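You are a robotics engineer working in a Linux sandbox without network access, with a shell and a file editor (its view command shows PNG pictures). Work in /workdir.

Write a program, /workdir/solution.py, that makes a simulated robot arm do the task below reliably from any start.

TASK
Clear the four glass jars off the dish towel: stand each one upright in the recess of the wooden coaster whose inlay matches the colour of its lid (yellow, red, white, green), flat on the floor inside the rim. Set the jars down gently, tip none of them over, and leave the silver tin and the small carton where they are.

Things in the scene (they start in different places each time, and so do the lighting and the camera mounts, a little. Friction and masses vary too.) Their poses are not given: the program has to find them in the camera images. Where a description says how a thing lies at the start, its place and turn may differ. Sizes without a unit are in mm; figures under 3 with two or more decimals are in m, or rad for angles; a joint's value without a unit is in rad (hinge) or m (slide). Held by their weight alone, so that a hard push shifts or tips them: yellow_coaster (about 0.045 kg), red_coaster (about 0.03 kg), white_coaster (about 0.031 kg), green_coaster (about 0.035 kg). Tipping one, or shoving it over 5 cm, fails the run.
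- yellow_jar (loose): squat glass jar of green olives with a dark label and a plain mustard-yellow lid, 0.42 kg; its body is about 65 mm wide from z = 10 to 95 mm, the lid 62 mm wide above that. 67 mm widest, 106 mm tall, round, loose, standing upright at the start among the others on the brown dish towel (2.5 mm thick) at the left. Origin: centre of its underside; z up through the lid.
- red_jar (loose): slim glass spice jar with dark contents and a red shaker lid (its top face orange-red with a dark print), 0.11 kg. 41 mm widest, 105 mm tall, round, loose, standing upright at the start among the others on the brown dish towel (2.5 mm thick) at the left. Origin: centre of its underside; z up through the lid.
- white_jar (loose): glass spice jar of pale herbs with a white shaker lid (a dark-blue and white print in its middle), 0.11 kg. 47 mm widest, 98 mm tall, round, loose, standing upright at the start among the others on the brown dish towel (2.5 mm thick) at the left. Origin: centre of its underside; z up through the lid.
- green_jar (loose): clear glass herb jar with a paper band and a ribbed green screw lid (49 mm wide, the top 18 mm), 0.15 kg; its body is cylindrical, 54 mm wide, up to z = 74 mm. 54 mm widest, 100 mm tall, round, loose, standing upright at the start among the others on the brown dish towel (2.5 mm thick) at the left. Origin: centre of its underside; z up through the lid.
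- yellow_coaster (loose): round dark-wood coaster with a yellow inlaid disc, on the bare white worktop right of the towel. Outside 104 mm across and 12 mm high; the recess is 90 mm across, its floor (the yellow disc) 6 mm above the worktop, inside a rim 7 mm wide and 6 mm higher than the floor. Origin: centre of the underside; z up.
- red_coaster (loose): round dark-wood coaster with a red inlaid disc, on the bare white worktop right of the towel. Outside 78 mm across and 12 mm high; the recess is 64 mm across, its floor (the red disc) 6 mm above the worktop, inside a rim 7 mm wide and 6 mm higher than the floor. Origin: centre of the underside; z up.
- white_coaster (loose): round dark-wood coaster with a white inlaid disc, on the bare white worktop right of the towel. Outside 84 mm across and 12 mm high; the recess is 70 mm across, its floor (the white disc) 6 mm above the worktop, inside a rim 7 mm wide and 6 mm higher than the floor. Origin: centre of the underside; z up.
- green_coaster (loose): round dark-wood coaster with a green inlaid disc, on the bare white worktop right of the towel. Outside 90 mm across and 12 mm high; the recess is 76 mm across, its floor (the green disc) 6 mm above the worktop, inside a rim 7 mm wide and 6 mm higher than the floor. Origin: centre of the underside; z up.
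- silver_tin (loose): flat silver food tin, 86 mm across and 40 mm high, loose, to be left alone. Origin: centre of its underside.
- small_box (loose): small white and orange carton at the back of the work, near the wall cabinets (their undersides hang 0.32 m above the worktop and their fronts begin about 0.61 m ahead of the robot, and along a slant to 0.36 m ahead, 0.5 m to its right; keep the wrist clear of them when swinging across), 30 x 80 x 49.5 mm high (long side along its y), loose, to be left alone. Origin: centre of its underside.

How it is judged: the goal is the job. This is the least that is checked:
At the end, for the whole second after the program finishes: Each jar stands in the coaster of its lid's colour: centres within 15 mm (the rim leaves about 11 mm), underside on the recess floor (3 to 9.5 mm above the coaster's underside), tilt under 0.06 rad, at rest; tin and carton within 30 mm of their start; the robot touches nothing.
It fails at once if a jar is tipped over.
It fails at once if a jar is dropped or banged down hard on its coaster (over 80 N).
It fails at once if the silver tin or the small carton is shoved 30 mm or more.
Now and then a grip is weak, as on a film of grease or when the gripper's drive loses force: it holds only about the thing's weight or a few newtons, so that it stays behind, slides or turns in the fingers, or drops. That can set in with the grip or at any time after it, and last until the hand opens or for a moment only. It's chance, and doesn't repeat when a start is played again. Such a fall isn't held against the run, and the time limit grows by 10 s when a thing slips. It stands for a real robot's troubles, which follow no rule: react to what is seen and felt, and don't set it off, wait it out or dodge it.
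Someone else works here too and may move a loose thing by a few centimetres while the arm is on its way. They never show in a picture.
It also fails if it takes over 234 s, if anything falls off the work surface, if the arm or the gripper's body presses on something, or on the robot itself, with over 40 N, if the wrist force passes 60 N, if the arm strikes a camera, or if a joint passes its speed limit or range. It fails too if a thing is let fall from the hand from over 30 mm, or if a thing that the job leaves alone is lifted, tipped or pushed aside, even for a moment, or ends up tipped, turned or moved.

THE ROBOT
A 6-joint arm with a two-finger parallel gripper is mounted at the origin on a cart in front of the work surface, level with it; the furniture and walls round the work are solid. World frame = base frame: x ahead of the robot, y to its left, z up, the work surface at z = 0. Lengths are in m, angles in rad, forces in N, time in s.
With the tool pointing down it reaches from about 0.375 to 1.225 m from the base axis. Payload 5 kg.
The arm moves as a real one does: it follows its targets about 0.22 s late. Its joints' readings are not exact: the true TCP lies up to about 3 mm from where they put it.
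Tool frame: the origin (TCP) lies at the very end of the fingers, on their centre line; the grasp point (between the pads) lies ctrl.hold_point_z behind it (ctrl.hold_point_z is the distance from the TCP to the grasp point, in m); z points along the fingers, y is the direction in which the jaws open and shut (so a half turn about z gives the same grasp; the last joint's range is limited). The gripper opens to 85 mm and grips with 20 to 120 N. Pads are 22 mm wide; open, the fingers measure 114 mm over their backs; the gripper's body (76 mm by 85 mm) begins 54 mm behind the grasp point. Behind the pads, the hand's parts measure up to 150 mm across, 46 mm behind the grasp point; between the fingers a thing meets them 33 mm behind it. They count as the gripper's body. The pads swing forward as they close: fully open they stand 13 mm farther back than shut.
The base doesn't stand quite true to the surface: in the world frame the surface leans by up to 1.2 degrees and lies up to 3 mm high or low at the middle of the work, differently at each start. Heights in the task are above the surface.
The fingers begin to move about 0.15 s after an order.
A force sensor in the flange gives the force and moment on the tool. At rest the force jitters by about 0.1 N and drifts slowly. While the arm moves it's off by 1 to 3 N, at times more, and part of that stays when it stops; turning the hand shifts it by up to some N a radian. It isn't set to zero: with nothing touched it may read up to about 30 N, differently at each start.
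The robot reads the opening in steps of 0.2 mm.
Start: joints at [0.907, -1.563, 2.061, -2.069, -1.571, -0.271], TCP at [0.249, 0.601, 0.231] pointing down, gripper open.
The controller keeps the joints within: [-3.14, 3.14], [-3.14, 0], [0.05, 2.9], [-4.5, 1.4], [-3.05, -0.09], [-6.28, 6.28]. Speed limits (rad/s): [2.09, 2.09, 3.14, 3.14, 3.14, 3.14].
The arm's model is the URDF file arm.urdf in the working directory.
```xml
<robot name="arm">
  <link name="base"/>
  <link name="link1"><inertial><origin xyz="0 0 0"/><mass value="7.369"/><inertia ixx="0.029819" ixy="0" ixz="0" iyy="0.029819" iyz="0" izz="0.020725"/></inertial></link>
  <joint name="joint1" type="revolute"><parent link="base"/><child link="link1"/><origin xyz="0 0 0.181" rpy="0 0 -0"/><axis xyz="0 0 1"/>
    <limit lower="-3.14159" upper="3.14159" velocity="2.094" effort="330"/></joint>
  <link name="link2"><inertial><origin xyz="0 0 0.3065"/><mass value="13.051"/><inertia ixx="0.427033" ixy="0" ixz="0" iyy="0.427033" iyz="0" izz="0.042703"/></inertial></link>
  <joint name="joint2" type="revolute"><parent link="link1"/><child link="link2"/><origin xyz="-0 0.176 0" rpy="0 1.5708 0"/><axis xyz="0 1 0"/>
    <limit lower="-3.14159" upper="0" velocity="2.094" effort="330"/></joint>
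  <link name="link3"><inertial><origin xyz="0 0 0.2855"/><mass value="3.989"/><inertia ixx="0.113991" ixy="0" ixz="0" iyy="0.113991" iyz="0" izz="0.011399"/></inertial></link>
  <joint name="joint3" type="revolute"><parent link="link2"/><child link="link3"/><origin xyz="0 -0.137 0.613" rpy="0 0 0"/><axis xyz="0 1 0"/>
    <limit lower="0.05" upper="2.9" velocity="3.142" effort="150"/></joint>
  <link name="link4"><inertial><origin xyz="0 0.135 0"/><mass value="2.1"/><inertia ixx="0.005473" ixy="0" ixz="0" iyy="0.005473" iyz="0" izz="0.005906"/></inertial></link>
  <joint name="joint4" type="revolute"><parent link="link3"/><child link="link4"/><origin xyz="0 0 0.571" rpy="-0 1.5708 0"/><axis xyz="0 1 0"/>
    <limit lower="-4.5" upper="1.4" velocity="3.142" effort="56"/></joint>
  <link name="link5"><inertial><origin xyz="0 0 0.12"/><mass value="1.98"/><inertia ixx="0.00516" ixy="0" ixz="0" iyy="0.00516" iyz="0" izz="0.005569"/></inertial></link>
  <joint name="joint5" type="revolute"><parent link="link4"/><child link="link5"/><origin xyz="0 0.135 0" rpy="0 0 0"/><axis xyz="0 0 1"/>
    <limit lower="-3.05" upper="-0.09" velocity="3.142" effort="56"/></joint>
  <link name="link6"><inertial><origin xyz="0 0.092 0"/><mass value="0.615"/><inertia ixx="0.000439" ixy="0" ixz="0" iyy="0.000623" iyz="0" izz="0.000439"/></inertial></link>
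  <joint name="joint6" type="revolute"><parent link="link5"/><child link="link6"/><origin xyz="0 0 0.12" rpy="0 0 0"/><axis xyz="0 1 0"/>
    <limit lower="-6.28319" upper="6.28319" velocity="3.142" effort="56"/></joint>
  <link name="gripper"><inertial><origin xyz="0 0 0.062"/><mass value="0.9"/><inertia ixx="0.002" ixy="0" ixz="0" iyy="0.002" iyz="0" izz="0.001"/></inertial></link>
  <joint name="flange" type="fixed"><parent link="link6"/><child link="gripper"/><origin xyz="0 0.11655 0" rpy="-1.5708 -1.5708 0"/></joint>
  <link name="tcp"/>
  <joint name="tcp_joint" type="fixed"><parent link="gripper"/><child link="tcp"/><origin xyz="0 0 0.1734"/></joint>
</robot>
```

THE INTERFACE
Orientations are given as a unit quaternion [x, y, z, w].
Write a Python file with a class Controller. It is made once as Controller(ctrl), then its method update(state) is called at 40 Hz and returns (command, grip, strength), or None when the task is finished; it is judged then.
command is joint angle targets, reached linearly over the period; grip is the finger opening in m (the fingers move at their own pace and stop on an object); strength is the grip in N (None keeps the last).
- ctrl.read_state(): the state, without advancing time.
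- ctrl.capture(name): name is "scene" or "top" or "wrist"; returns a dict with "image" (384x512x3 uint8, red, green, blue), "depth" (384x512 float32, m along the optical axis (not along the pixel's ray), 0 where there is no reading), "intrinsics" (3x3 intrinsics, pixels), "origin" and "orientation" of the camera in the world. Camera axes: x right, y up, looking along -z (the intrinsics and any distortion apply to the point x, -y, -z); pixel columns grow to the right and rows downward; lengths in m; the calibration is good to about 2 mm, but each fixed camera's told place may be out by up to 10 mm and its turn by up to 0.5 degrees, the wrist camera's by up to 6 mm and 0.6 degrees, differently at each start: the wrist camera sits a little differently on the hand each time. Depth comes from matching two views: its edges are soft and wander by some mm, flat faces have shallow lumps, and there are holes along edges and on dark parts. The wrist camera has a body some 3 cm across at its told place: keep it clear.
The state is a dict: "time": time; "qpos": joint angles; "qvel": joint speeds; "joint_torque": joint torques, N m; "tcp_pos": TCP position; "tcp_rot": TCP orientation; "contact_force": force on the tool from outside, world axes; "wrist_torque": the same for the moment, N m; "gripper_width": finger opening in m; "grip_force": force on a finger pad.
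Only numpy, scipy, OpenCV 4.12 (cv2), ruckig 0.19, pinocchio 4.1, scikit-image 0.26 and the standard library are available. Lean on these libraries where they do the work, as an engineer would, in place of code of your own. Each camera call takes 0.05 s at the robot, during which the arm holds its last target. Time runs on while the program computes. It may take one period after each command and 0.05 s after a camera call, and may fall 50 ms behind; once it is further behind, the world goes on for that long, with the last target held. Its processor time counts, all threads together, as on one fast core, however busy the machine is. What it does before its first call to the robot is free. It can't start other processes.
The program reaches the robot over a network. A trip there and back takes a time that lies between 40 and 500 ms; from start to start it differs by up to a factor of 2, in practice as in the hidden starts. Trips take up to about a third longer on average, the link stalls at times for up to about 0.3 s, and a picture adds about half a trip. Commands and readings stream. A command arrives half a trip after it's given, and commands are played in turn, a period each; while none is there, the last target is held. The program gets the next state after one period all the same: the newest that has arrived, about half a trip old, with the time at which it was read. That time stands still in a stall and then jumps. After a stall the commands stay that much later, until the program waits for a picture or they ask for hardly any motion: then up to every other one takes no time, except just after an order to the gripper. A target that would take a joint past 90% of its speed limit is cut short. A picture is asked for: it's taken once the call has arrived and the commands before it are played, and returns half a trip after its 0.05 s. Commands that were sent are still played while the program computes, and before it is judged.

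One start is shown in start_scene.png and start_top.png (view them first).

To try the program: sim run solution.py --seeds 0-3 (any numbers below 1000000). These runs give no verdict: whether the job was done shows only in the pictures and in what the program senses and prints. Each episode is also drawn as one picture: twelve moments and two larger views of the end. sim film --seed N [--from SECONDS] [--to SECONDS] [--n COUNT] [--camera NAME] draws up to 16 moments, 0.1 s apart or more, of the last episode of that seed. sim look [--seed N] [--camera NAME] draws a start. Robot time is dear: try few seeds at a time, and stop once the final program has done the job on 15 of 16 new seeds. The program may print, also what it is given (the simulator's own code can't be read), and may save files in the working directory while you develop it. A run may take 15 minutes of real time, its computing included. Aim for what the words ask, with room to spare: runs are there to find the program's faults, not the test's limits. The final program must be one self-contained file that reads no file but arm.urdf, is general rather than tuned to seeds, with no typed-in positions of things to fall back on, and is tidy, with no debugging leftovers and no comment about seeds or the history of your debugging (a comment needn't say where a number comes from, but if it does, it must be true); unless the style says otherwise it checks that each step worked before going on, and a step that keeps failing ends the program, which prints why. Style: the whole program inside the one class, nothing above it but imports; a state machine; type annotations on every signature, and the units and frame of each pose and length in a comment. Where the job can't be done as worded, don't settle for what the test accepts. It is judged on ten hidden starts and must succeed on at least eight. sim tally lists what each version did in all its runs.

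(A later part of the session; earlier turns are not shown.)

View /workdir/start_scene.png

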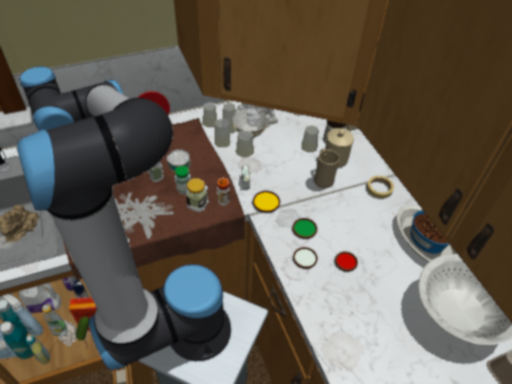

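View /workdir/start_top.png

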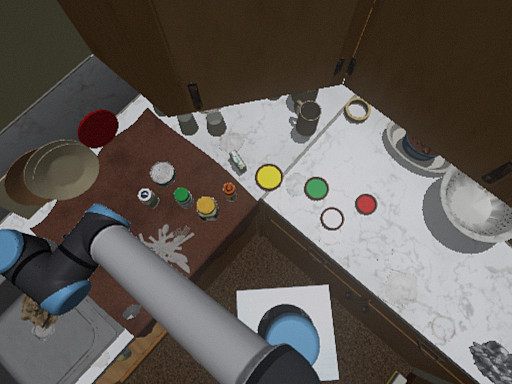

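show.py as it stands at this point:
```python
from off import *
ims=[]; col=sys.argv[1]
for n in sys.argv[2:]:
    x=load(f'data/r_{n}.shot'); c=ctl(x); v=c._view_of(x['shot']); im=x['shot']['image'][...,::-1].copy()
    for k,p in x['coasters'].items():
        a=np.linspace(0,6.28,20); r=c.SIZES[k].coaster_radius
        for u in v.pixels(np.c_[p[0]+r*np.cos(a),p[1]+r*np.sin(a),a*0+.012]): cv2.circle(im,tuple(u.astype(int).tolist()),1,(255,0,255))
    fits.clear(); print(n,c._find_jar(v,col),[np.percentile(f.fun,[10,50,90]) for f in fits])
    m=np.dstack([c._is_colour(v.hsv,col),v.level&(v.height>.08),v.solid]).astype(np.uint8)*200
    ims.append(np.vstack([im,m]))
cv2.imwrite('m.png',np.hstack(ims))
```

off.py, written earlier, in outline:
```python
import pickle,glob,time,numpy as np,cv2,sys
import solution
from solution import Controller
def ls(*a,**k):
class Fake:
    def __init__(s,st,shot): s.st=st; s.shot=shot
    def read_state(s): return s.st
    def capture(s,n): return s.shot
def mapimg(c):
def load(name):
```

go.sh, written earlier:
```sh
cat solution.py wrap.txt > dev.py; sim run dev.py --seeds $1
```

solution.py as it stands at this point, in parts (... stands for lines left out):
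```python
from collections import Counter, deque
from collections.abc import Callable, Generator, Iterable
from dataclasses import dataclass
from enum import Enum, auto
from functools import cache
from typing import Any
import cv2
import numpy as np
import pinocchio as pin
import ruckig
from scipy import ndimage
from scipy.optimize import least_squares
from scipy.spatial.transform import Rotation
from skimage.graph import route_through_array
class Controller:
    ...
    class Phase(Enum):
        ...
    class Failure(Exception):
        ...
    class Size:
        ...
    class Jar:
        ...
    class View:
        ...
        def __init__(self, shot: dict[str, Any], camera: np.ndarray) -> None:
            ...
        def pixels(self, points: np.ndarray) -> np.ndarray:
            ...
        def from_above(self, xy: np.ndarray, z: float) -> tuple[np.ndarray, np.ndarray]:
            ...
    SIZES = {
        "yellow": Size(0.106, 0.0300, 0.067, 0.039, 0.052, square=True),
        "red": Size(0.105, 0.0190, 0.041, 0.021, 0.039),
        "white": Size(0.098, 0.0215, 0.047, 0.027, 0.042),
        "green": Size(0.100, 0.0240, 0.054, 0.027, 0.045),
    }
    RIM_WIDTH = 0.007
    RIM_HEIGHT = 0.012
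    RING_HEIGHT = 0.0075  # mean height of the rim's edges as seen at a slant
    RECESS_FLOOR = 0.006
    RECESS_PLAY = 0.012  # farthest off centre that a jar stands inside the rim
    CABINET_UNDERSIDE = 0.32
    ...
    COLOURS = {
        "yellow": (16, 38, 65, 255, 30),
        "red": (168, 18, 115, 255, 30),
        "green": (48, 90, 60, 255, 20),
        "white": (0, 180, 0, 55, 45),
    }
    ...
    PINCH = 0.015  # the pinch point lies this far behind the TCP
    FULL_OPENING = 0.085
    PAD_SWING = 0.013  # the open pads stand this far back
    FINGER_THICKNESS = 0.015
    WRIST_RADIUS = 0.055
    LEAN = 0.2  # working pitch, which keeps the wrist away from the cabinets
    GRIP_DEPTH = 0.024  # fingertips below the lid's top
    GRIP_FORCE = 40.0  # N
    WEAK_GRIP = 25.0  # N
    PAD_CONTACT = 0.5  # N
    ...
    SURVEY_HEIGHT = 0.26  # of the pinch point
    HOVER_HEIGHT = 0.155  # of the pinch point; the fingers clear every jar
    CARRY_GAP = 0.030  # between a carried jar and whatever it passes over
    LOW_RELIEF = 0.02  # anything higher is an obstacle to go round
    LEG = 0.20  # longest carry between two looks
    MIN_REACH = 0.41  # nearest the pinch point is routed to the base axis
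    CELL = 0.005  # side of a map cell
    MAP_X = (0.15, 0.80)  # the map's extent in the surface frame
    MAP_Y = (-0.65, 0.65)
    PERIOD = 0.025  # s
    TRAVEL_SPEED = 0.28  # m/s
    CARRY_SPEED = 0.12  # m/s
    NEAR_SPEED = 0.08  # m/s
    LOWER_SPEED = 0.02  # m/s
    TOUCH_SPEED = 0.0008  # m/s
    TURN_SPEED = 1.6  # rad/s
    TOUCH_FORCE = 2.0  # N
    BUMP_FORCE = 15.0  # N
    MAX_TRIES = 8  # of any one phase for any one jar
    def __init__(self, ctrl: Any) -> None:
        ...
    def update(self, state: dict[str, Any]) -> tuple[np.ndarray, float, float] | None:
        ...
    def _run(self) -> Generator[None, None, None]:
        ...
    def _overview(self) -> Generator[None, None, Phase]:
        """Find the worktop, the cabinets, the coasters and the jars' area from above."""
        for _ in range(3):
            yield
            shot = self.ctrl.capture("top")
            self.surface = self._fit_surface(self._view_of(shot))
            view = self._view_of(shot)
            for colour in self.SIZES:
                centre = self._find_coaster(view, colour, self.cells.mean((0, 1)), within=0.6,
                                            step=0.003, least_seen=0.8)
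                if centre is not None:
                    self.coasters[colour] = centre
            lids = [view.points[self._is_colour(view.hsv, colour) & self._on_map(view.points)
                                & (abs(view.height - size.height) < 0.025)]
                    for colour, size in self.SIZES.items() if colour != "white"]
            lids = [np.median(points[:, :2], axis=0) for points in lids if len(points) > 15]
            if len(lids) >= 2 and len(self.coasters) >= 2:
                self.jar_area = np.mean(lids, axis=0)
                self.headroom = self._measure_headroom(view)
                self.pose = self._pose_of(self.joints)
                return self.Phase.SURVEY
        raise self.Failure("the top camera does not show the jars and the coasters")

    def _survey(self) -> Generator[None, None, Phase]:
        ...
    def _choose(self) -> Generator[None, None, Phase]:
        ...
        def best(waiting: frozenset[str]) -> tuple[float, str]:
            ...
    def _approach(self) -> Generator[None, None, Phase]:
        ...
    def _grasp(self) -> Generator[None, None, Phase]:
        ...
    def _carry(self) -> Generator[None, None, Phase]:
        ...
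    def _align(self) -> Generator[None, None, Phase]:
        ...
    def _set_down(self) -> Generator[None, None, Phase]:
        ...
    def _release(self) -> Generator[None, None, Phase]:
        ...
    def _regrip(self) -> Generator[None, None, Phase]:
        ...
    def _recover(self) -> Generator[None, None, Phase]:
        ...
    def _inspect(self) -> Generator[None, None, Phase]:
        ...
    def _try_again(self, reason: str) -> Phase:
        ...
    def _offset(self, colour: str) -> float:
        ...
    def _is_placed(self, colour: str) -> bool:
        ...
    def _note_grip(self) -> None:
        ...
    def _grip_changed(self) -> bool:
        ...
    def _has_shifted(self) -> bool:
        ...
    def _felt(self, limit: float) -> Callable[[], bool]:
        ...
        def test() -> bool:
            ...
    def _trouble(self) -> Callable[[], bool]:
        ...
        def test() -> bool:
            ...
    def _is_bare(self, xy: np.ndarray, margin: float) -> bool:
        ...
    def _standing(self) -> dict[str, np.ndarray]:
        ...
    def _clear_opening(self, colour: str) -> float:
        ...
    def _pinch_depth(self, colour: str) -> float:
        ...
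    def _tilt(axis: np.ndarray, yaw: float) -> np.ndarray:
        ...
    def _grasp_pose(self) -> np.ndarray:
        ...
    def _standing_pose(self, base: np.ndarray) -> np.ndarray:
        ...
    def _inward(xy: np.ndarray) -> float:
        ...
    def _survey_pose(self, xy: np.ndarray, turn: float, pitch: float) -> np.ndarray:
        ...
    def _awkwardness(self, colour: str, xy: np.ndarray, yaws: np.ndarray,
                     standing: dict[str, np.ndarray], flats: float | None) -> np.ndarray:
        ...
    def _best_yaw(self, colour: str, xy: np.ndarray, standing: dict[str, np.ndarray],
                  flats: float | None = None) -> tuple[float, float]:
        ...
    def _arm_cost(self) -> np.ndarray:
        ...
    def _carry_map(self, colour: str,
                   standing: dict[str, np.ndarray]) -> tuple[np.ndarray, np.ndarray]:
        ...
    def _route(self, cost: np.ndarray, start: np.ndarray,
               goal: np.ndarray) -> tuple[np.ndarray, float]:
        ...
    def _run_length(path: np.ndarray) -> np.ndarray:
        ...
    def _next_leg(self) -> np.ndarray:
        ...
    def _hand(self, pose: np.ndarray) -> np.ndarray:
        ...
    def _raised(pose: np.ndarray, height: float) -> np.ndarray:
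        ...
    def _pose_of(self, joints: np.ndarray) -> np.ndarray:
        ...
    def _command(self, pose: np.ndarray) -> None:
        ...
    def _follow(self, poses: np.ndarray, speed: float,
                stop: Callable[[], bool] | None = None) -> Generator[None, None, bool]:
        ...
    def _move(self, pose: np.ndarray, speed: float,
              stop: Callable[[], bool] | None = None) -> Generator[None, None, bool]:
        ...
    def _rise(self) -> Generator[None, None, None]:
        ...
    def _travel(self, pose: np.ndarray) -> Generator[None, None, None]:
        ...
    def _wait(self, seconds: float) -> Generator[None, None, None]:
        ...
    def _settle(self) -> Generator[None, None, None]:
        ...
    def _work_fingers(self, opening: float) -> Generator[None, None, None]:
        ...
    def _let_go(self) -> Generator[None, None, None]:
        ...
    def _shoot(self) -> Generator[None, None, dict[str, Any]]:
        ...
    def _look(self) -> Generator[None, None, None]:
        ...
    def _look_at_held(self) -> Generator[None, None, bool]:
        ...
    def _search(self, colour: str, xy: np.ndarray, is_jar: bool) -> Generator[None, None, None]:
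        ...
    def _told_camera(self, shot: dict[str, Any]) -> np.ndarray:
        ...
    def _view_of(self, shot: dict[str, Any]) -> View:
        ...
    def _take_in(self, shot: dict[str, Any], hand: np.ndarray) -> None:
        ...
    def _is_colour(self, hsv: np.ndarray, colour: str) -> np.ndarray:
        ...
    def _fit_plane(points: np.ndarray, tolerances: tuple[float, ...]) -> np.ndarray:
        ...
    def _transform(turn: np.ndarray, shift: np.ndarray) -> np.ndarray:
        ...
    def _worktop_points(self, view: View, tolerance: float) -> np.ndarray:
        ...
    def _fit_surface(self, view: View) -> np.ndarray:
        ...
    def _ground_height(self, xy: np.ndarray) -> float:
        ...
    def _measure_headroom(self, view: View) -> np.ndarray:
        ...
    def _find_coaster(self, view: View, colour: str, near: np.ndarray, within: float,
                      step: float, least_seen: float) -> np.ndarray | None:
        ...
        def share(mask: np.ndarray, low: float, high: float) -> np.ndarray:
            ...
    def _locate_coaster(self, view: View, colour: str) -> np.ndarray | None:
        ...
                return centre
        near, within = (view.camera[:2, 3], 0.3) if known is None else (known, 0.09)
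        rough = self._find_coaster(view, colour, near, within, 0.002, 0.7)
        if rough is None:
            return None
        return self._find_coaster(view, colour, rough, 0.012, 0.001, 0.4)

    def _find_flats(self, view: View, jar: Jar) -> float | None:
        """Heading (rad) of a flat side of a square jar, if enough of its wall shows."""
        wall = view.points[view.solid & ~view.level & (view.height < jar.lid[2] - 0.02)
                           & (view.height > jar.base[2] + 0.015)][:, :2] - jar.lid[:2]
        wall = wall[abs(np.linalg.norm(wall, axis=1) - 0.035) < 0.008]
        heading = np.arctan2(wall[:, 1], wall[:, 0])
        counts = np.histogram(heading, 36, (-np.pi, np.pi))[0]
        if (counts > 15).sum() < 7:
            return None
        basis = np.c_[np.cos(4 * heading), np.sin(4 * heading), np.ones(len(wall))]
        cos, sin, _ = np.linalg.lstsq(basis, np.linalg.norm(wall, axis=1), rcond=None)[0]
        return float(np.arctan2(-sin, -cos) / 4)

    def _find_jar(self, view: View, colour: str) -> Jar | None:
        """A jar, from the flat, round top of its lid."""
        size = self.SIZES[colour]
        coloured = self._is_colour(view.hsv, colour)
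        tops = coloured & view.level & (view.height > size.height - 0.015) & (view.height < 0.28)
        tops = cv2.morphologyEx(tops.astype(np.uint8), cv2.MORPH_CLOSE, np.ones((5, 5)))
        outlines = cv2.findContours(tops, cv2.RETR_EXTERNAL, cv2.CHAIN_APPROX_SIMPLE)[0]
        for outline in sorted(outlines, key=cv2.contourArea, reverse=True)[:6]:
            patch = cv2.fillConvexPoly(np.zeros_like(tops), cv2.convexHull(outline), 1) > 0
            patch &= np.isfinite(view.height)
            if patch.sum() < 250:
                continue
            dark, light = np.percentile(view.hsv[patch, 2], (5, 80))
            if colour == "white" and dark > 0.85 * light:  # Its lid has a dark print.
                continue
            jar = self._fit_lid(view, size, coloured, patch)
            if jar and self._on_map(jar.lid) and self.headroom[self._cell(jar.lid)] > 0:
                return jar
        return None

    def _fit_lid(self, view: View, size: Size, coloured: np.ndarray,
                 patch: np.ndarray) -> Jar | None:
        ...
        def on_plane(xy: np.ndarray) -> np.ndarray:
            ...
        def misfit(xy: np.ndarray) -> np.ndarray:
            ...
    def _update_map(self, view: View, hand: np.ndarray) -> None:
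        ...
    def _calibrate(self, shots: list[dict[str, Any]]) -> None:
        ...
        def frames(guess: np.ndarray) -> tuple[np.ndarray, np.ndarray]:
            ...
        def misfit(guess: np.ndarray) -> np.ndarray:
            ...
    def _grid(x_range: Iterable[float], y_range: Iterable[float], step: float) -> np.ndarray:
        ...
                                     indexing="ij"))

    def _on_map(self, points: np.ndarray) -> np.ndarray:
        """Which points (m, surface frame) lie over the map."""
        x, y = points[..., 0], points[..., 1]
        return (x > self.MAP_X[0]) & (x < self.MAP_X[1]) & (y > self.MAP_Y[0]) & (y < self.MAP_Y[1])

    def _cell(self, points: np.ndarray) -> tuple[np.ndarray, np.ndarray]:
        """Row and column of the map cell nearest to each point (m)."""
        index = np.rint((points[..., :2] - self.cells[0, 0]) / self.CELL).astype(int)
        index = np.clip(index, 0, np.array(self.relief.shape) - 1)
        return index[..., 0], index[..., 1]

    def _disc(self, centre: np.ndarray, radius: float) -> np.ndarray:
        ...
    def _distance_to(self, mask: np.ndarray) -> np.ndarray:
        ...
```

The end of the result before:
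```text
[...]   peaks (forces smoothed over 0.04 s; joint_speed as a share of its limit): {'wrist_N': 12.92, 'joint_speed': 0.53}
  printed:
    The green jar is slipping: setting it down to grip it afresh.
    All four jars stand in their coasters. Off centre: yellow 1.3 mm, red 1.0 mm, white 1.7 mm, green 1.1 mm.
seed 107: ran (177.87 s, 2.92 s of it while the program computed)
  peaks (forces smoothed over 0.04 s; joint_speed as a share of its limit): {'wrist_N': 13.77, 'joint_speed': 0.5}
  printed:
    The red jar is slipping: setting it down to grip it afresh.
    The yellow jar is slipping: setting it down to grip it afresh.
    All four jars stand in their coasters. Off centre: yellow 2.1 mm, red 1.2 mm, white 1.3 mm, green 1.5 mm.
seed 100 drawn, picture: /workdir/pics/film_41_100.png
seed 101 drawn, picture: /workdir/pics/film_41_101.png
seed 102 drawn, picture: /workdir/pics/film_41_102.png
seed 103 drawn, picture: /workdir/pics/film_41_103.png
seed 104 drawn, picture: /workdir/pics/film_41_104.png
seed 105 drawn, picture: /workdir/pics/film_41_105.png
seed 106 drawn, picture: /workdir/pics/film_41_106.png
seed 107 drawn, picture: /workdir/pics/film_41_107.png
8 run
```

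```bash
cd /workdir; sh go.sh 105; r=$(ls data/r_*.txt | tail -1 | sed 's/data.r_//; s/.txt//'); cut -c1-130 data/r_$r.txt; python show.py white ${r}_0 ${r}_5 ${r}_6 ${r}_7
```

View /workdir/m.png

```text
seed 105: ran (32.61 s, 0.83 s of it while the program computed)
  peaks (forces smoothed over 0.04 s; joint_speed as a share of its limit): {'wrist_N': 1.09, 'joint_speed': 0.52}
  printed:
    Stopped in SURVEY: no upright white jar is to be seen.
    data/r_1799227445328 end {'yellow': ([-38.8, 516.9], 1.5), 'green': ([-56.5, 469.6], 0.6), 'red': ([15.2, 313.8], 1.5)}
seed 105 drawn, picture: /workdir/pics/film_42_105.png
1 run
   0.0 OVERVIEW 
   0.0 SURVEY 
  19.8 mount [-0.0048  0.0004  0.0018] [-0.0022 -0.0017  0.0037] surf [-0.0128  0.0014  0.9999  0.0115]
  19.8   look#0 pose [ 0.5486  0.4388  0.2565  3.8162  0.2072 -0.0005] w 0.0851 Jgy C qe 0.0001
  19.8   look#1 pose [ 0.5486  0.4388  0.2565  3.8162  0.2072 -0.0005] w 0.0851 Jry Cgry qe 0.0001
  19.8   look#2 pose [ 0.5486  0.4388  0.2565  3.8162  0.2072 -0.0005] w 0.0851 J Cgrwy qe 0.0001
  19.8   look#3 pose [ 0.5486  0.4388  0.2565  3.8162  0.2072 -0.0005] w 0.0851 J Cgrwy qe 0.0001
  19.8   look#4 pose [ 0.5486  0.4388  0.2565  3.8162  0.2072 -0.0005] w 0.0851 J Cgrwy qe 0.0001
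  19.8   look#5 pose [ 0.5486  0.4388  0.2565  3.8162  0.2072 -0.0005] w 0.0851 Jg C qe 0.0001
  21.9   look#6 pose [0.55   0.44   0.26   3.8163 0.2    0.    ] w 0.0851 Jg C qe 0.0000
  24.1   look#7 pose [0.59   0.56   0.26   3.9009 0.2    0.    ] w 0.0851 J C qe 0.0002
  26.1   look#8 pose [0.605  0.495  0.26   3.8273 0.3    0.    ] w 0.0851 J C qe 0.0000
  28.7   look#9 pose [0.5    0.315  0.26   3.7038 0.2    0.    ] w 0.0851 Jgry C qe 0.0000
  30.8   look#10 pose [0.47   0.41   0.26   3.8589 0.08   0.    ] w 0.0851 Jgy C qe 0.0000
1799227445328_0 None [array([-0.4413,  0.0698,  0.4354]), array([3.3746, 5.0585, 6.0173]), array([1.2712, 4.3076, 6.9352]), array([-5.2819,  2.585 , 16.3777])]
1799227445328_5 None [array([3.9846, 5.3015, 6.0861]), array([2.1995, 3.899 , 5.3615])]
1799227445328_6 None [array([3.4445, 5.3247, 7.3642]), array([2.5714, 4.0543, 5.9907])]
1799227445328_7 None [array([-8.317 ,  5.6712, 27.5997])]
```

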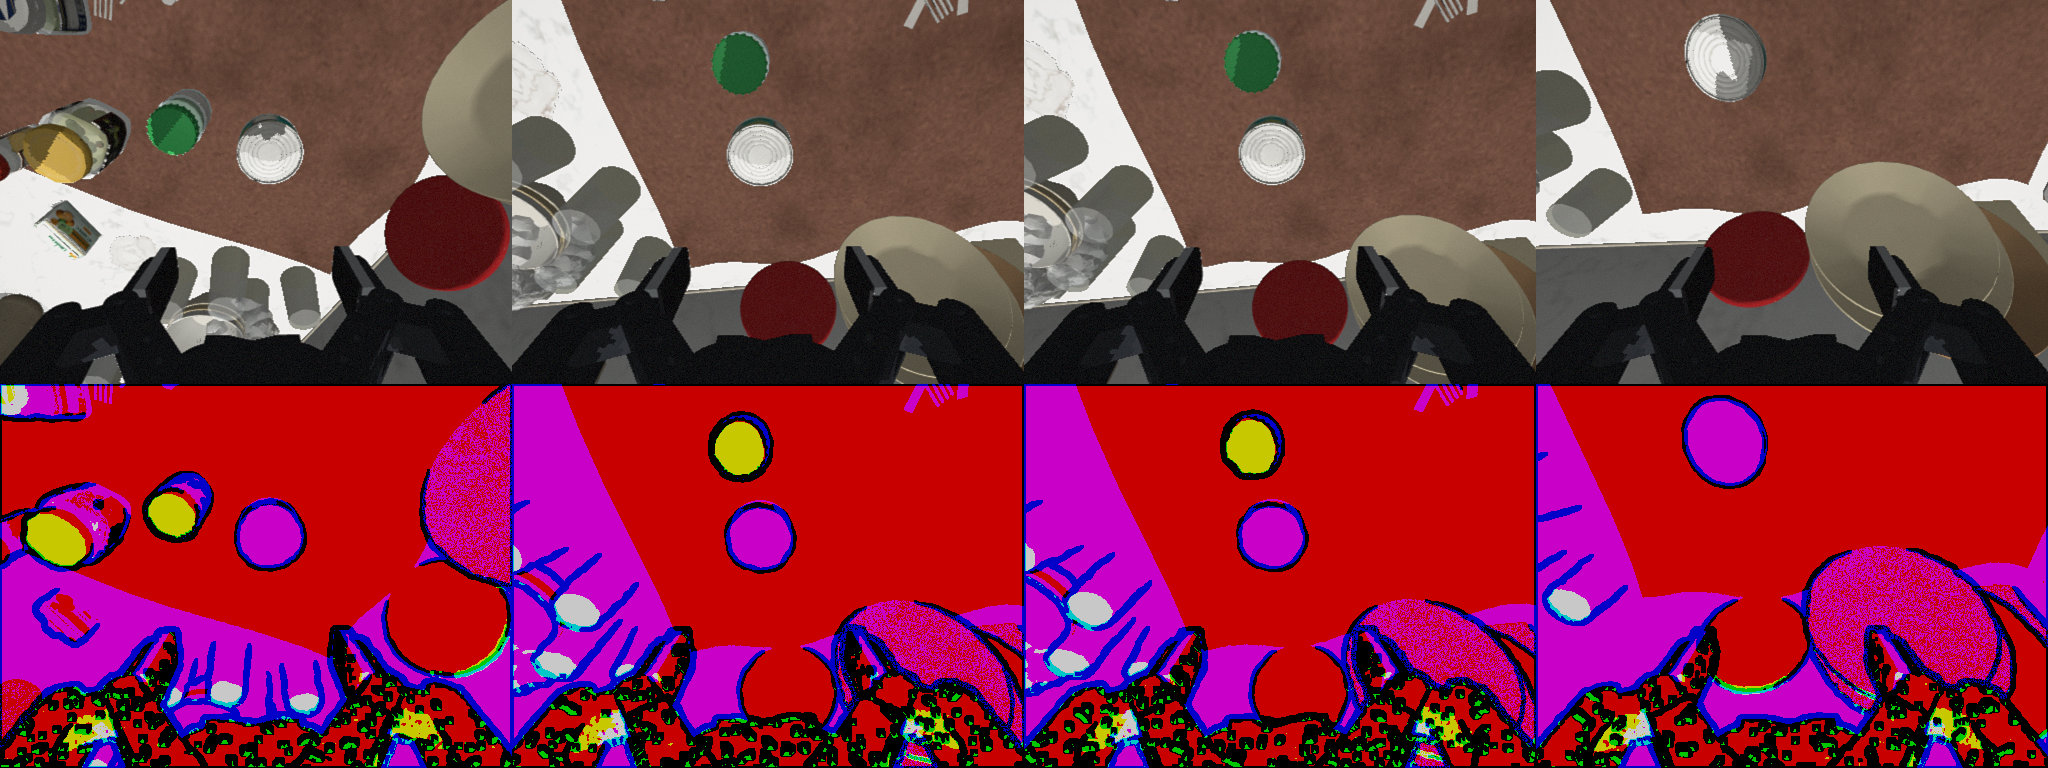

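```bash
cd /workdir; python - <<'E'
s=open('solution.py').read()
a=s.index("            lids = [view.points["); b=s.index("            if len(lids) >= 2")
s=s[:a]+'''            lids = [self._spot_lid(view, colour) for colour in self.SIZES if colour != "white"]
            lids = [xy for xy in lids if xy is not None]
'''+s[b:]
s=s.replace('''    def _find_flats(''','''    def _spot_lid(self, view: View, colour: str) -> np.ndarray | None:
        """Rough xy (m) of the blob in a distant view that best fits a lid's size and height."""
        size = self.SIZES[colour]
        raised = self._is_colour(view.hsv, colour) & (view.height > 0.05) & (view.height < 0.2)
        blobs = ndimage.label(raised)[0]
        radius = size.lid_radius * view.intrinsics[0, 0] / (view.camera[2, 3] - size.height)
        misfits = abs(np.log(np.bincount(blobs.ravel()) / (np.pi * radius ** 2)))
        for blob in sorted(np.flatnonzero(misfits < 0.8), key=misfits.__getitem__):
            points = view.points[blobs == blob]
            centre = np.median(points, axis=0)
            spread = np.median(np.linalg.norm(points - centre, axis=1))
            if (self._on_map(centre) and abs(centre[2] - size.height) < 0.025
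                    and spread < size.reach + 0.005):
                return centre[:2]
        return None

    def _find_flats(''')
open('solution.py','w').write(s)
E
cat > probe.py <<'E'
import pickle, time
class Controller:
    def __init__(s, ctrl): s.c=ctrl
    def update(s, st):
        pickle.dump((st,s.c.capture('top')),open(f'data/t_{time.time_ns()}.pkl','wb'))
E
sim run probe.py --seeds 105,200-228 | tail -1; python - <<'E'
from off import *
ims=[]
for f in sorted(glob.glob('data/t_*')):
    st,sh=pickle.load(open(f,'rb')); c=Controller(Fake(st,sh)); list(c._overview()); v=c._view_of(sh)
    L={k:c._spot_lid(v,k) for k in('yellow','red','green')}; im=sh['image'][...,::-1].copy()
    for k,p in L.items():
        if p is not None: cv2.circle(im,tuple(v.pixels(np.r_[p,.1]).astype(int).tolist()),13,(255,255,0))
    for k,p in c.coasters.items(): cv2.drawMarker(im,tuple(v.pixels(np.r_[p,.0]).astype(int).tolist()),(255,0,255),0,8)
    for p in c.cells[(c.headroom>0)&(c.headroom<.006)]: cv2.circle(im,tuple(v.pixels(np.r_[p,.0]).astype(int).tolist()),0,(255,0,0))
    print(c.jar_area,[k for k in L if L[k] is None],len(c.coasters),c.surface[2]); ims.append(im[100:280,110:420])
cv2.imwrite('m.png',np.vstack([np.hstack(ims[i:i+5]) for i in range(0,30,5)]))
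E
```

View /workdir/m.png

```text
30 run
[0.4931 0.2643] [] 4 [-0.0064  0.0054  1.      0.0024]
[0.4747 0.3211] [] 4 [0.0017 0.0038 1.     0.0045]
[0.5473 0.1243] [] 4 [ 0.0156 -0.0066  0.9999  0.003 ]
[0.4792 0.2958] [] 4 [ 0.0075  0.0156  0.9999 -0.0084]
[0.4731 0.2082] [] 4 [ 0.0066 -0.0047  1.      0.0044]
[0.4528 0.2623] [] 4 [ 0.0041  0.0046  1.     -0.0016]
[0.4255 0.2904] [] 4 [ 0.0106  0.0014  0.9999 -0.0049]
[0.4815 0.2402] [] 4 [ 0.0083 -0.0047  1.     -0.0103]
[0.4379 0.2426] [] 4 [-0.0167 -0.005   0.9998  0.0141]
[0.4604 0.2817] [] 4 [-0.0129 -0.0096  0.9999  0.0042]
[0.4612 0.278 ] [] 4 [-0.0065  0.0073  1.     -0.004 ]
[0.4819 0.3033] [] 4 [-0.0031 -0.0176  0.9998  0.001 ]
[0.4663 0.2846] [] 4 [-0.0081  0.0095  0.9999  0.0028]
[0.4225 0.2221] [] 4 [ 0.0195 -0.005   0.9998 -0.0064]
[0.4033 0.3134] [] 4 [0.008  0.0059 1.     0.0014]
[0.4967 0.2792] [] 4 [ 0.0141  0.008   0.9999 -0.0045]
[0.4233 0.3012] [] 4 [-0.0217 -0.0076  0.9997  0.0064]
[0.4624 0.2859] [] 4 [-0.0067 -0.0055  1.      0.0092]
[0.435  0.3406] [] 4 [-0.0058 -0.01    0.9999  0.0086]
[0.4759 0.323 ] [] 4 [-0.0147 -0.0139  0.9998  0.0117]
[0.4379 0.3484] [] 4 [-0.007   0.0117  0.9999 -0.0102]
[0.4646 0.2402] [] 4 [ 0.0089  0.0158  0.9998 -0.0067]
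[0.453  0.2692] [] 4 [-0.0046 -0.0061  1.      0.0045]
[0.3987 0.2488] [] 4 [-0.0084 -0.0127  0.9999 -0.0075]
[0.488  0.3355] [] 4 [0.0183 0.004  0.9998 0.0001]
[0.509  0.2889] [] 4 [-0.0177  0.0014  0.9998  0.0087]
[0.4629 0.3212] [] 4 [-0.0123 -0.0108  0.9999  0.0081]
[0.4905 0.2648] [] 4 [-0.0144 -0.0072  0.9999  0.01  ]
[0.4353 0.3264] [] 4 [0.002  0.0092 1.     0.0088]
[0.4031 0.3125] [] 4 [-0.007   0.0137  0.9999  0.0084]
```

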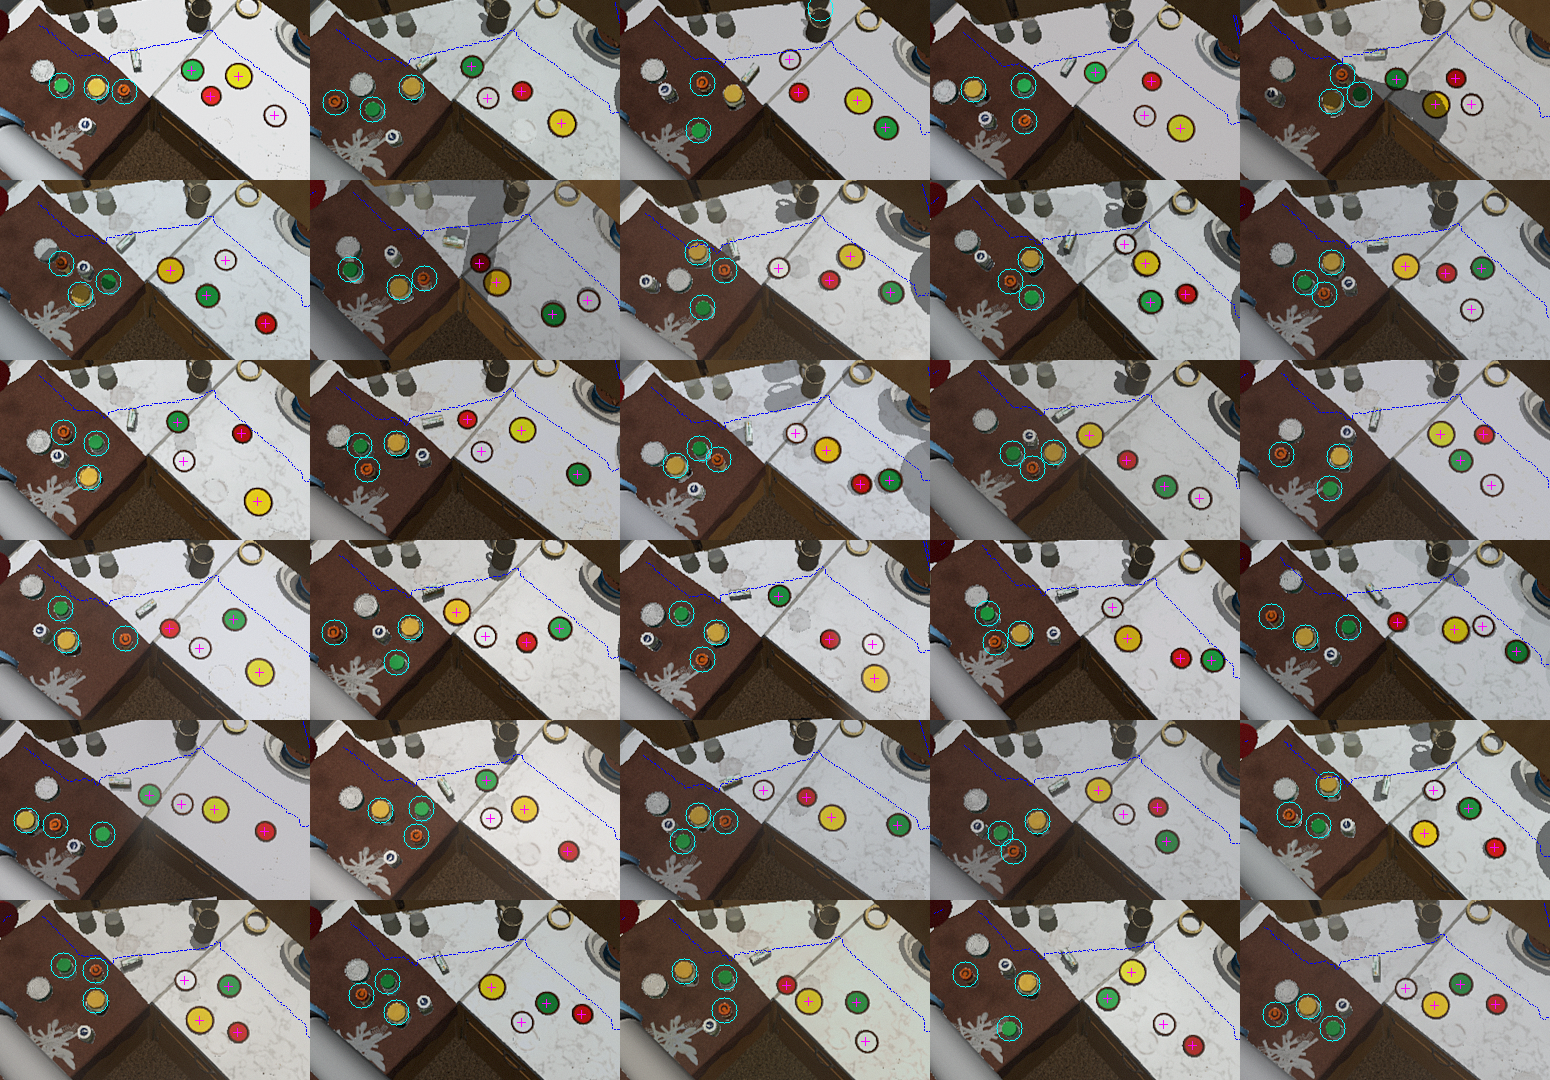

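```bash
cd /workdir; python - <<'E'
s=open('solution.py').read()
def rep(a,b,n=1):
    global s
    assert s.count(a)>=1,a
    s=s.replace(a,b)
rep('''                self.headroom = self._measure_headroom(view)
''','')
rep('''            lids = [self._spot_lid(view, colour) for colour in self.SIZES if colour != "white"]
''','''            self.headroom = self._measure_headroom(view)
            lids = [self._spot_lid(view, colour) for colour in self.SIZES]
''')
rep("if (self._on_map(centre) and abs","if (self._in_the_open(centre) and abs")
rep("if jar and self._on_map(jar.lid) and self.headroom[self._cell(jar.lid)] > 0:","if jar is not None and self._in_the_open(jar.lid):")
rep('''    def _cell(self''','''    def _in_the_open(self, point: np.ndarray) -> bool:
        """Whether a point (m, surface frame) is over the map and not under a cabinet."""
        return bool(self._on_map(point) and self.headroom[self._cell(point)] > 0)

    def _cell(self''')
open('solution.py','w').write(s)
E
python - <<'E'
from off import *
ims=[]
for f in sorted(glob.glob('data/t_*')):
    st,sh=pickle.load(open(f,'rb')); c=Controller(Fake(st,sh)); list(c._overview()); v=c._view_of(sh)
    L={k:c._spot_lid(v,k) for k in c.SIZES}; im=sh['image'][...,::-1].copy()
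    for k,p in L.items():
        if p is not None: cv2.circle(im,tuple(v.pixels(np.r_[p,.1]).astype(int).tolist()),13,(255,255,0) if k!='white' else (0,0,255))
    print(c.jar_area,[k for k in L if L[k] is None],L['white']); ims.append(im[100:280,110:420])
cv2.imwrite('m.png',np.vstack([np.hstack(ims[i:i+5]) for i in range(0,30,5)]))
E
```

View /workdir/m.png

```text
[0.4613 0.2722] [] [0.3658 0.2959]
[0.4408 0.3066] [] [0.3391 0.2632]
[0.4498 0.2666] [] [0.4803 0.3839]
[0.4615 0.3134] [] [0.4083 0.3661]
[0.4734 0.2699] [] [0.4745 0.455 ]
[0.4625 0.2612] [] [0.4916 0.2576]
[0.4483 0.2914] [] [0.5166 0.2944]
[0.4827 0.2932] [] [0.4864 0.4521]
[0.4566 0.2806] [] [0.5128 0.3943]
[0.4557 0.2575] [] [0.4416 0.1852]
[0.4563 0.2986] [] [0.4415 0.3601]
[0.4736 0.2631] [] [0.4487 0.1423]
[0.4388 0.2871] [] [0.3564 0.2945]
[0.4418 0.2263] [] [0.4995 0.2387]
[0.4066 0.2904] [] [0.4165 0.2211]
[0.4964 0.3149] [] [0.4953 0.422 ]
[0.4297 0.3018] [] [0.4491 0.3038]
[0.462  0.3291] [] [0.4605 0.4587]
[0.4345 0.2965] [] [0.433 0.164]
[0.4511 0.3023] [] [0.3769 0.2404]
[0.4197 0.3389] [] [0.3652 0.3102]
[0.4313 0.253 ] [] [0.3314 0.2916]
[0.4576 0.2966] [] [0.4716 0.379 ]
[0.4072 0.2822] [] [0.4328 0.3822]
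[0.4732 0.3042] [] [0.4287 0.2102]
[0.4629 0.2859] [] [0.3244 0.2772]
[0.4576 0.2853] [] [0.4417 0.1773]
[0.4561 0.2642] [] [0.353  0.2624]
[0.461  0.3253] [] [0.5382 0.322 ]
[0.4086 0.2806] [] [0.4251 0.1848]
```

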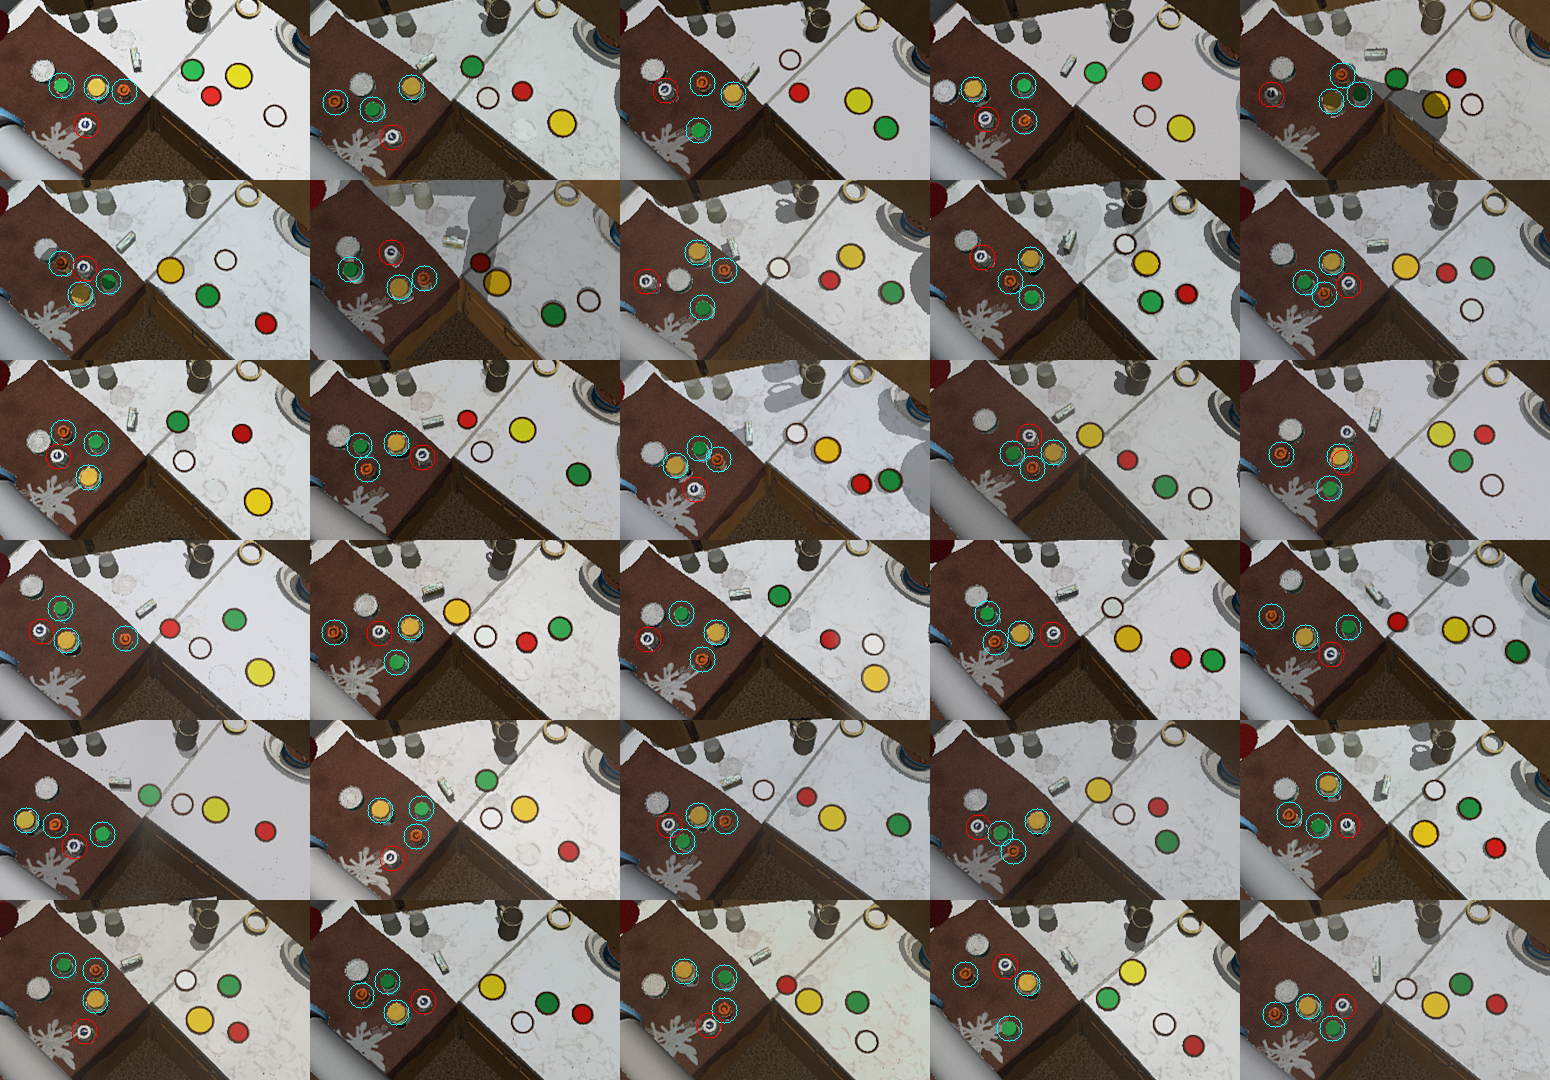

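```bash
cd /workdir; md5sum solution.py; sim run solution.py --seeds 300-307
```

```text
264ca431becac112028876e4ea76f7e9  solution.py
seed 300: ran (140.27 s, 1.65 s of it while the program computed)
  peaks (forces smoothed over 0.04 s; joint_speed as a share of its limit): {'wrist_N': 14.21, 'joint_speed': 0.52}; upsets: ['yellow_jar was moved 15 mm at 19.8 s']
  printed:
    The yellow jar is slipping: setting it down to grip it afresh.
    All four jars stand in their coasters. Off centre: yellow 1.2 mm, red 1.1 mm, white 2.5 mm, green 0.1 mm.
seed 301: ran (142.35 s, 1.69 s of it while the program computed)
  peaks (forces smoothed over 0.04 s; joint_speed as a share of its limit): {'wrist_N': 14.8, 'joint_speed': 0.52}; upsets: ['yellow_jar was moved 23 mm at 49.5 s']
  printed:
    Stopped in ALIGN: this step keeps failing for the green jar.
seed 302: ran (141.74 s, 1.27 s of it while the program computed)
  peaks (forces smoothed over 0.04 s; joint_speed as a share of its limit): {'wrist_N': 12.97, 'joint_speed': 0.54}; upsets: ['yellow_jar was moved 35 mm at 20.0 s']
  printed:
    All four jars stand in their coasters. Off centre: yellow 0.8 mm, red 0.5 mm, white 1.0 mm, green 0.1 mm.
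seed 303: ran (147.68 s, 1.52 s of it while the program computed)
  peaks (forces smoothed over 0.04 s; joint_speed as a share of its limit): {'wrist_N': 16.19, 'joint_speed': 0.53}
  printed:
    The yellow jar is slipping: setting it down to grip it afresh.
    All four jars stand in their coasters. Off centre: yellow 1.2 mm, red 0.8 mm, white 1.5 mm, green 0.9 mm.
seed 304: ran (149.39 s, 1.71 s of it while the program computed)
  peaks (forces smoothed over 0.04 s; joint_speed as a share of its limit): {'wrist_N': 10.74, 'joint_speed': 0.53}
  printed:
    All four jars stand in their coasters. Off centre: yellow 0.9 mm, red 0.6 mm, white 1.1 mm, green 1.1 mm.
seed 305: ran (163.5 s, 1.84 s of it while the program computed)
  peaks (forces smoothed over 0.04 s; joint_speed as a share of its limit): {'wrist_N': 14.51, 'joint_speed': 0.53}; upsets: ['yellow_jar was moved 32 mm at 2.6 s']
  printed:
    Trying the yellow jar again: it is no longer in the hand.
    All four jars stand in their coasters. Off centre: yellow 1.1 mm, red 0.8 mm, white 3.1 mm, green 0.7 mm.
seed 306: ran (155.5 s, 1.77 s of it while the program computed)
  peaks (forces smoothed over 0.04 s; joint_speed as a share of its limit): {'wrist_N': 12.42, 'joint_speed': 0.52}; upsets: ['yellow_jar was moved 31 mm at 2.6 s']
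  printed:
    The green jar is slipping: setting it down to grip it afresh.
    All four jars stand in their coasters. Off centre: yellow 1.6 mm, red 0.6 mm, white 1.5 mm, green 2.6 mm.
seed 307: ran (129.86 s, 1.13 s of it while the program computed)
  peaks (forces smoothed over 0.04 s; joint_speed as a share of its limit): {'wrist_N': 13.13, 'joint_speed': 0.51}
  printed:
    All four jars stand in their coasters. Off centre: yellow 1.3 mm, red 0.5 mm, white 3.4 mm, green 1.9 mm.
seed 300 drawn, picture: /workdir/pics/film_80_300.png
seed 301 drawn, picture: /workdir/pics/film_80_301.png
seed 302 drawn, picture: /workdir/pics/film_80_302.png
seed 303 drawn, picture: /workdir/pics/film_80_303.png
seed 304 drawn, picture: /workdir/pics/film_80_304.png
seed 305 drawn, picture: /workdir/pics/film_80_305.png
seed 306 drawn, picture: /workdir/pics/film_80_306.png
seed 307 drawn, picture: /workdir/pics/film_80_307.png
8 run
```

```bash
cd /workdir; sh go.sh 301; r=$(ls data/r_*.txt | tail -1 | sed 's/data.r_//; s/.txt//'); tail -14 data/r_$r.txt | cut -c1-200; n=$(ls data/r_${r}_*.shot | wc -l); python show.py green ${r}_$((n-1)) ${r}_$((n-2)) ${r}_$((n-9))
```

View /workdir/m.png

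```text
seed 301: ran (167.06 s, 2.29 s of it while the program computed)
  peaks (forces smoothed over 0.04 s; joint_speed as a share of its limit): {'wrist_N': 11.98, 'joint_speed': 0.52}; upsets: ['yellow_jar was moved 23 mm at 49.4 s']
  printed:
    t=75.9 moved jar yellow [ 0.0192  0.0112 -0.0003] APPROACH yellow
    The yellow jar is slipping: setting it down to grip it afresh.
    The yellow jar is slipping: setting it down to grip it afresh.
    Stopped in ALIGN: this step keeps failing for the green jar.
    data/r_1799228699169 end {'yellow': ([-0.0, -0.3], 6.8), 'red': ([0.2, 0.3], 6.3), 'white': ([-2.8, 1.8], 6.9), 'green': ([-0.1, 0.0], 20.4)}
seed 301 drawn, picture: /workdir/pics/film_81_301.png
1 run
 138.3   look#44 pose [0.5119 0.2363 0.0869 3.5942 0.2    0.    ] w 0.0741 Jg C qe 0.0000 lid-pinch [-0.5 -0.7 14.2] ax [-0.0016 -0.0003] basez 1.1 gf 0
 140.1 CARRY green
 141.1   look#45 pose [0.5119 0.2363 0.1289 3.5942 0.2    0.    ] w 0.0480 Jg Cg qe 0.0001 lid-pinch [-1.1  1.  13.4] ax [-0.0025  0.0004] basez 42.3 gf 41 coaster-lid [  39.9 -224.6]
 143.6   look#46 pose [0.505  0.115  0.1286 3.1682 0.2    0.    ] w 0.0480 Jg Cgr qe 0.0001 lid-pinch [-0.6  1.5 13.6] ax [-0.0022  0.0003] basez 42.2 gf 41 coaster-lid [  47.1 -103.6]
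 146.0   look#47 pose [0.5515 0.0129 0.1284 3.1682 0.2    0.    ] w 0.0480 Jg Cr qe 0.0002 lid-pinch [-0.7  1.2 13.6] ax [-0.0008  0.0006] basez 42.0 gf 41
 146.0 ALIGN green
 148.2   look#48 pose [0.5521 0.0118 0.1884 3.1682 0.2    0.    ] w 0.0480 Jgr Cgr qe 0.0001 lid-pinch [-0.6  0.9 13.4] ax [ 0.0001 -0.0001] basez 101.8 gf 41 coaster-lid [ 0.7 -0.3]
 150.6   look#49 pose [0.5529 0.0114 0.1066 3.1682 0.2    0.    ] w 0.0480 Jg Cr qe 0.0001 lid-pinch [-0.6  1.1 13.7] ax [-0.0011  0.0002] basez 20.3 gf 41
 153.1   look#50 pose [0.5527 0.0113 0.1883 3.1682 0.2    0.    ] w 0.0480 Jgr Cgr qe 0.0001 lid-pinch [-0.3  1.  13.4] ax [0.001 0.001] basez 101.7 gf 41 coaster-lid [-0.2  0. ]
 155.5   look#51 pose [0.5526 0.0114 0.1066 3.1682 0.2    0.    ] w 0.0480 Jg Cr qe 0.0001 lid-pinch [-0.5  1.  13.7] ax [-0.0002 -0.0018] basez 20.3 gf 41
 157.9   look#52 pose [0.5527 0.0112 0.1883 3.1682 0.2    0.    ] w 0.0480 Jgr Cgr qe 0.0001 lid-pinch [-0.5  1.  13.5] ax [-0.003   0.0017] basez 101.7 gf 41 coaster-lid [0.  0.2]
 160.4   look#53 pose [0.5524 0.0115 0.1065 3.1682 0.2    0.    ] w 0.0480 Jg Cr qe 0.0001 lid-pinch [-0.6  1.  13.7] ax [ 0.0012 -0.0014] basez 20.3 gf 41
 162.9   look#54 pose [0.553  0.0112 0.1883 3.1682 0.2    0.    ] w 0.0480 Jgr Cgr qe 0.0001 lid-pinch [-0.5  1.  13.4] ax [-0.0003  0.0004] basez 101.7 gf 41 coaster-lid [-0.4  0.2]
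 165.3   look#55 pose [0.5525 0.0114 0.1066 3.1682 0.2    0.    ] w 0.0480 Jg Cr qe 0.0001 lid-pinch [-0.6  1.  13.8] ax [-0.0051 -0.0011] basez 20.4 gf 41
1799228699169_55 Controller.Jar(lid=array([0.5519, 0.0124, 0.1204]), axis=array([-0.0048, -0.0017,  1.    ]), base=array([0.5524, 0.0126, 0.0204]), flats=None) [array([-0.1767,  0.2912,  0.6175])]
1799228699169_54 Controller.Jar(lid=array([0.5525, 0.0122, 0.2017]), axis=array([-0.0003,  0.0005,  1.    ]), base=array([0.5525, 0.0122, 0.1017]), flats=None) [array([-0.3222,  0.2186,  0.6494])]
1799228699169_47 Controller.Jar(lid=array([0.5508, 0.014 , 0.142 ]), axis=array([-0.0011,  0.0004,  1.    ]), base=array([0.5509, 0.014 , 0.042 ]), flats=None) [array([-0.5286,  0.1798,  0.6798])]
```

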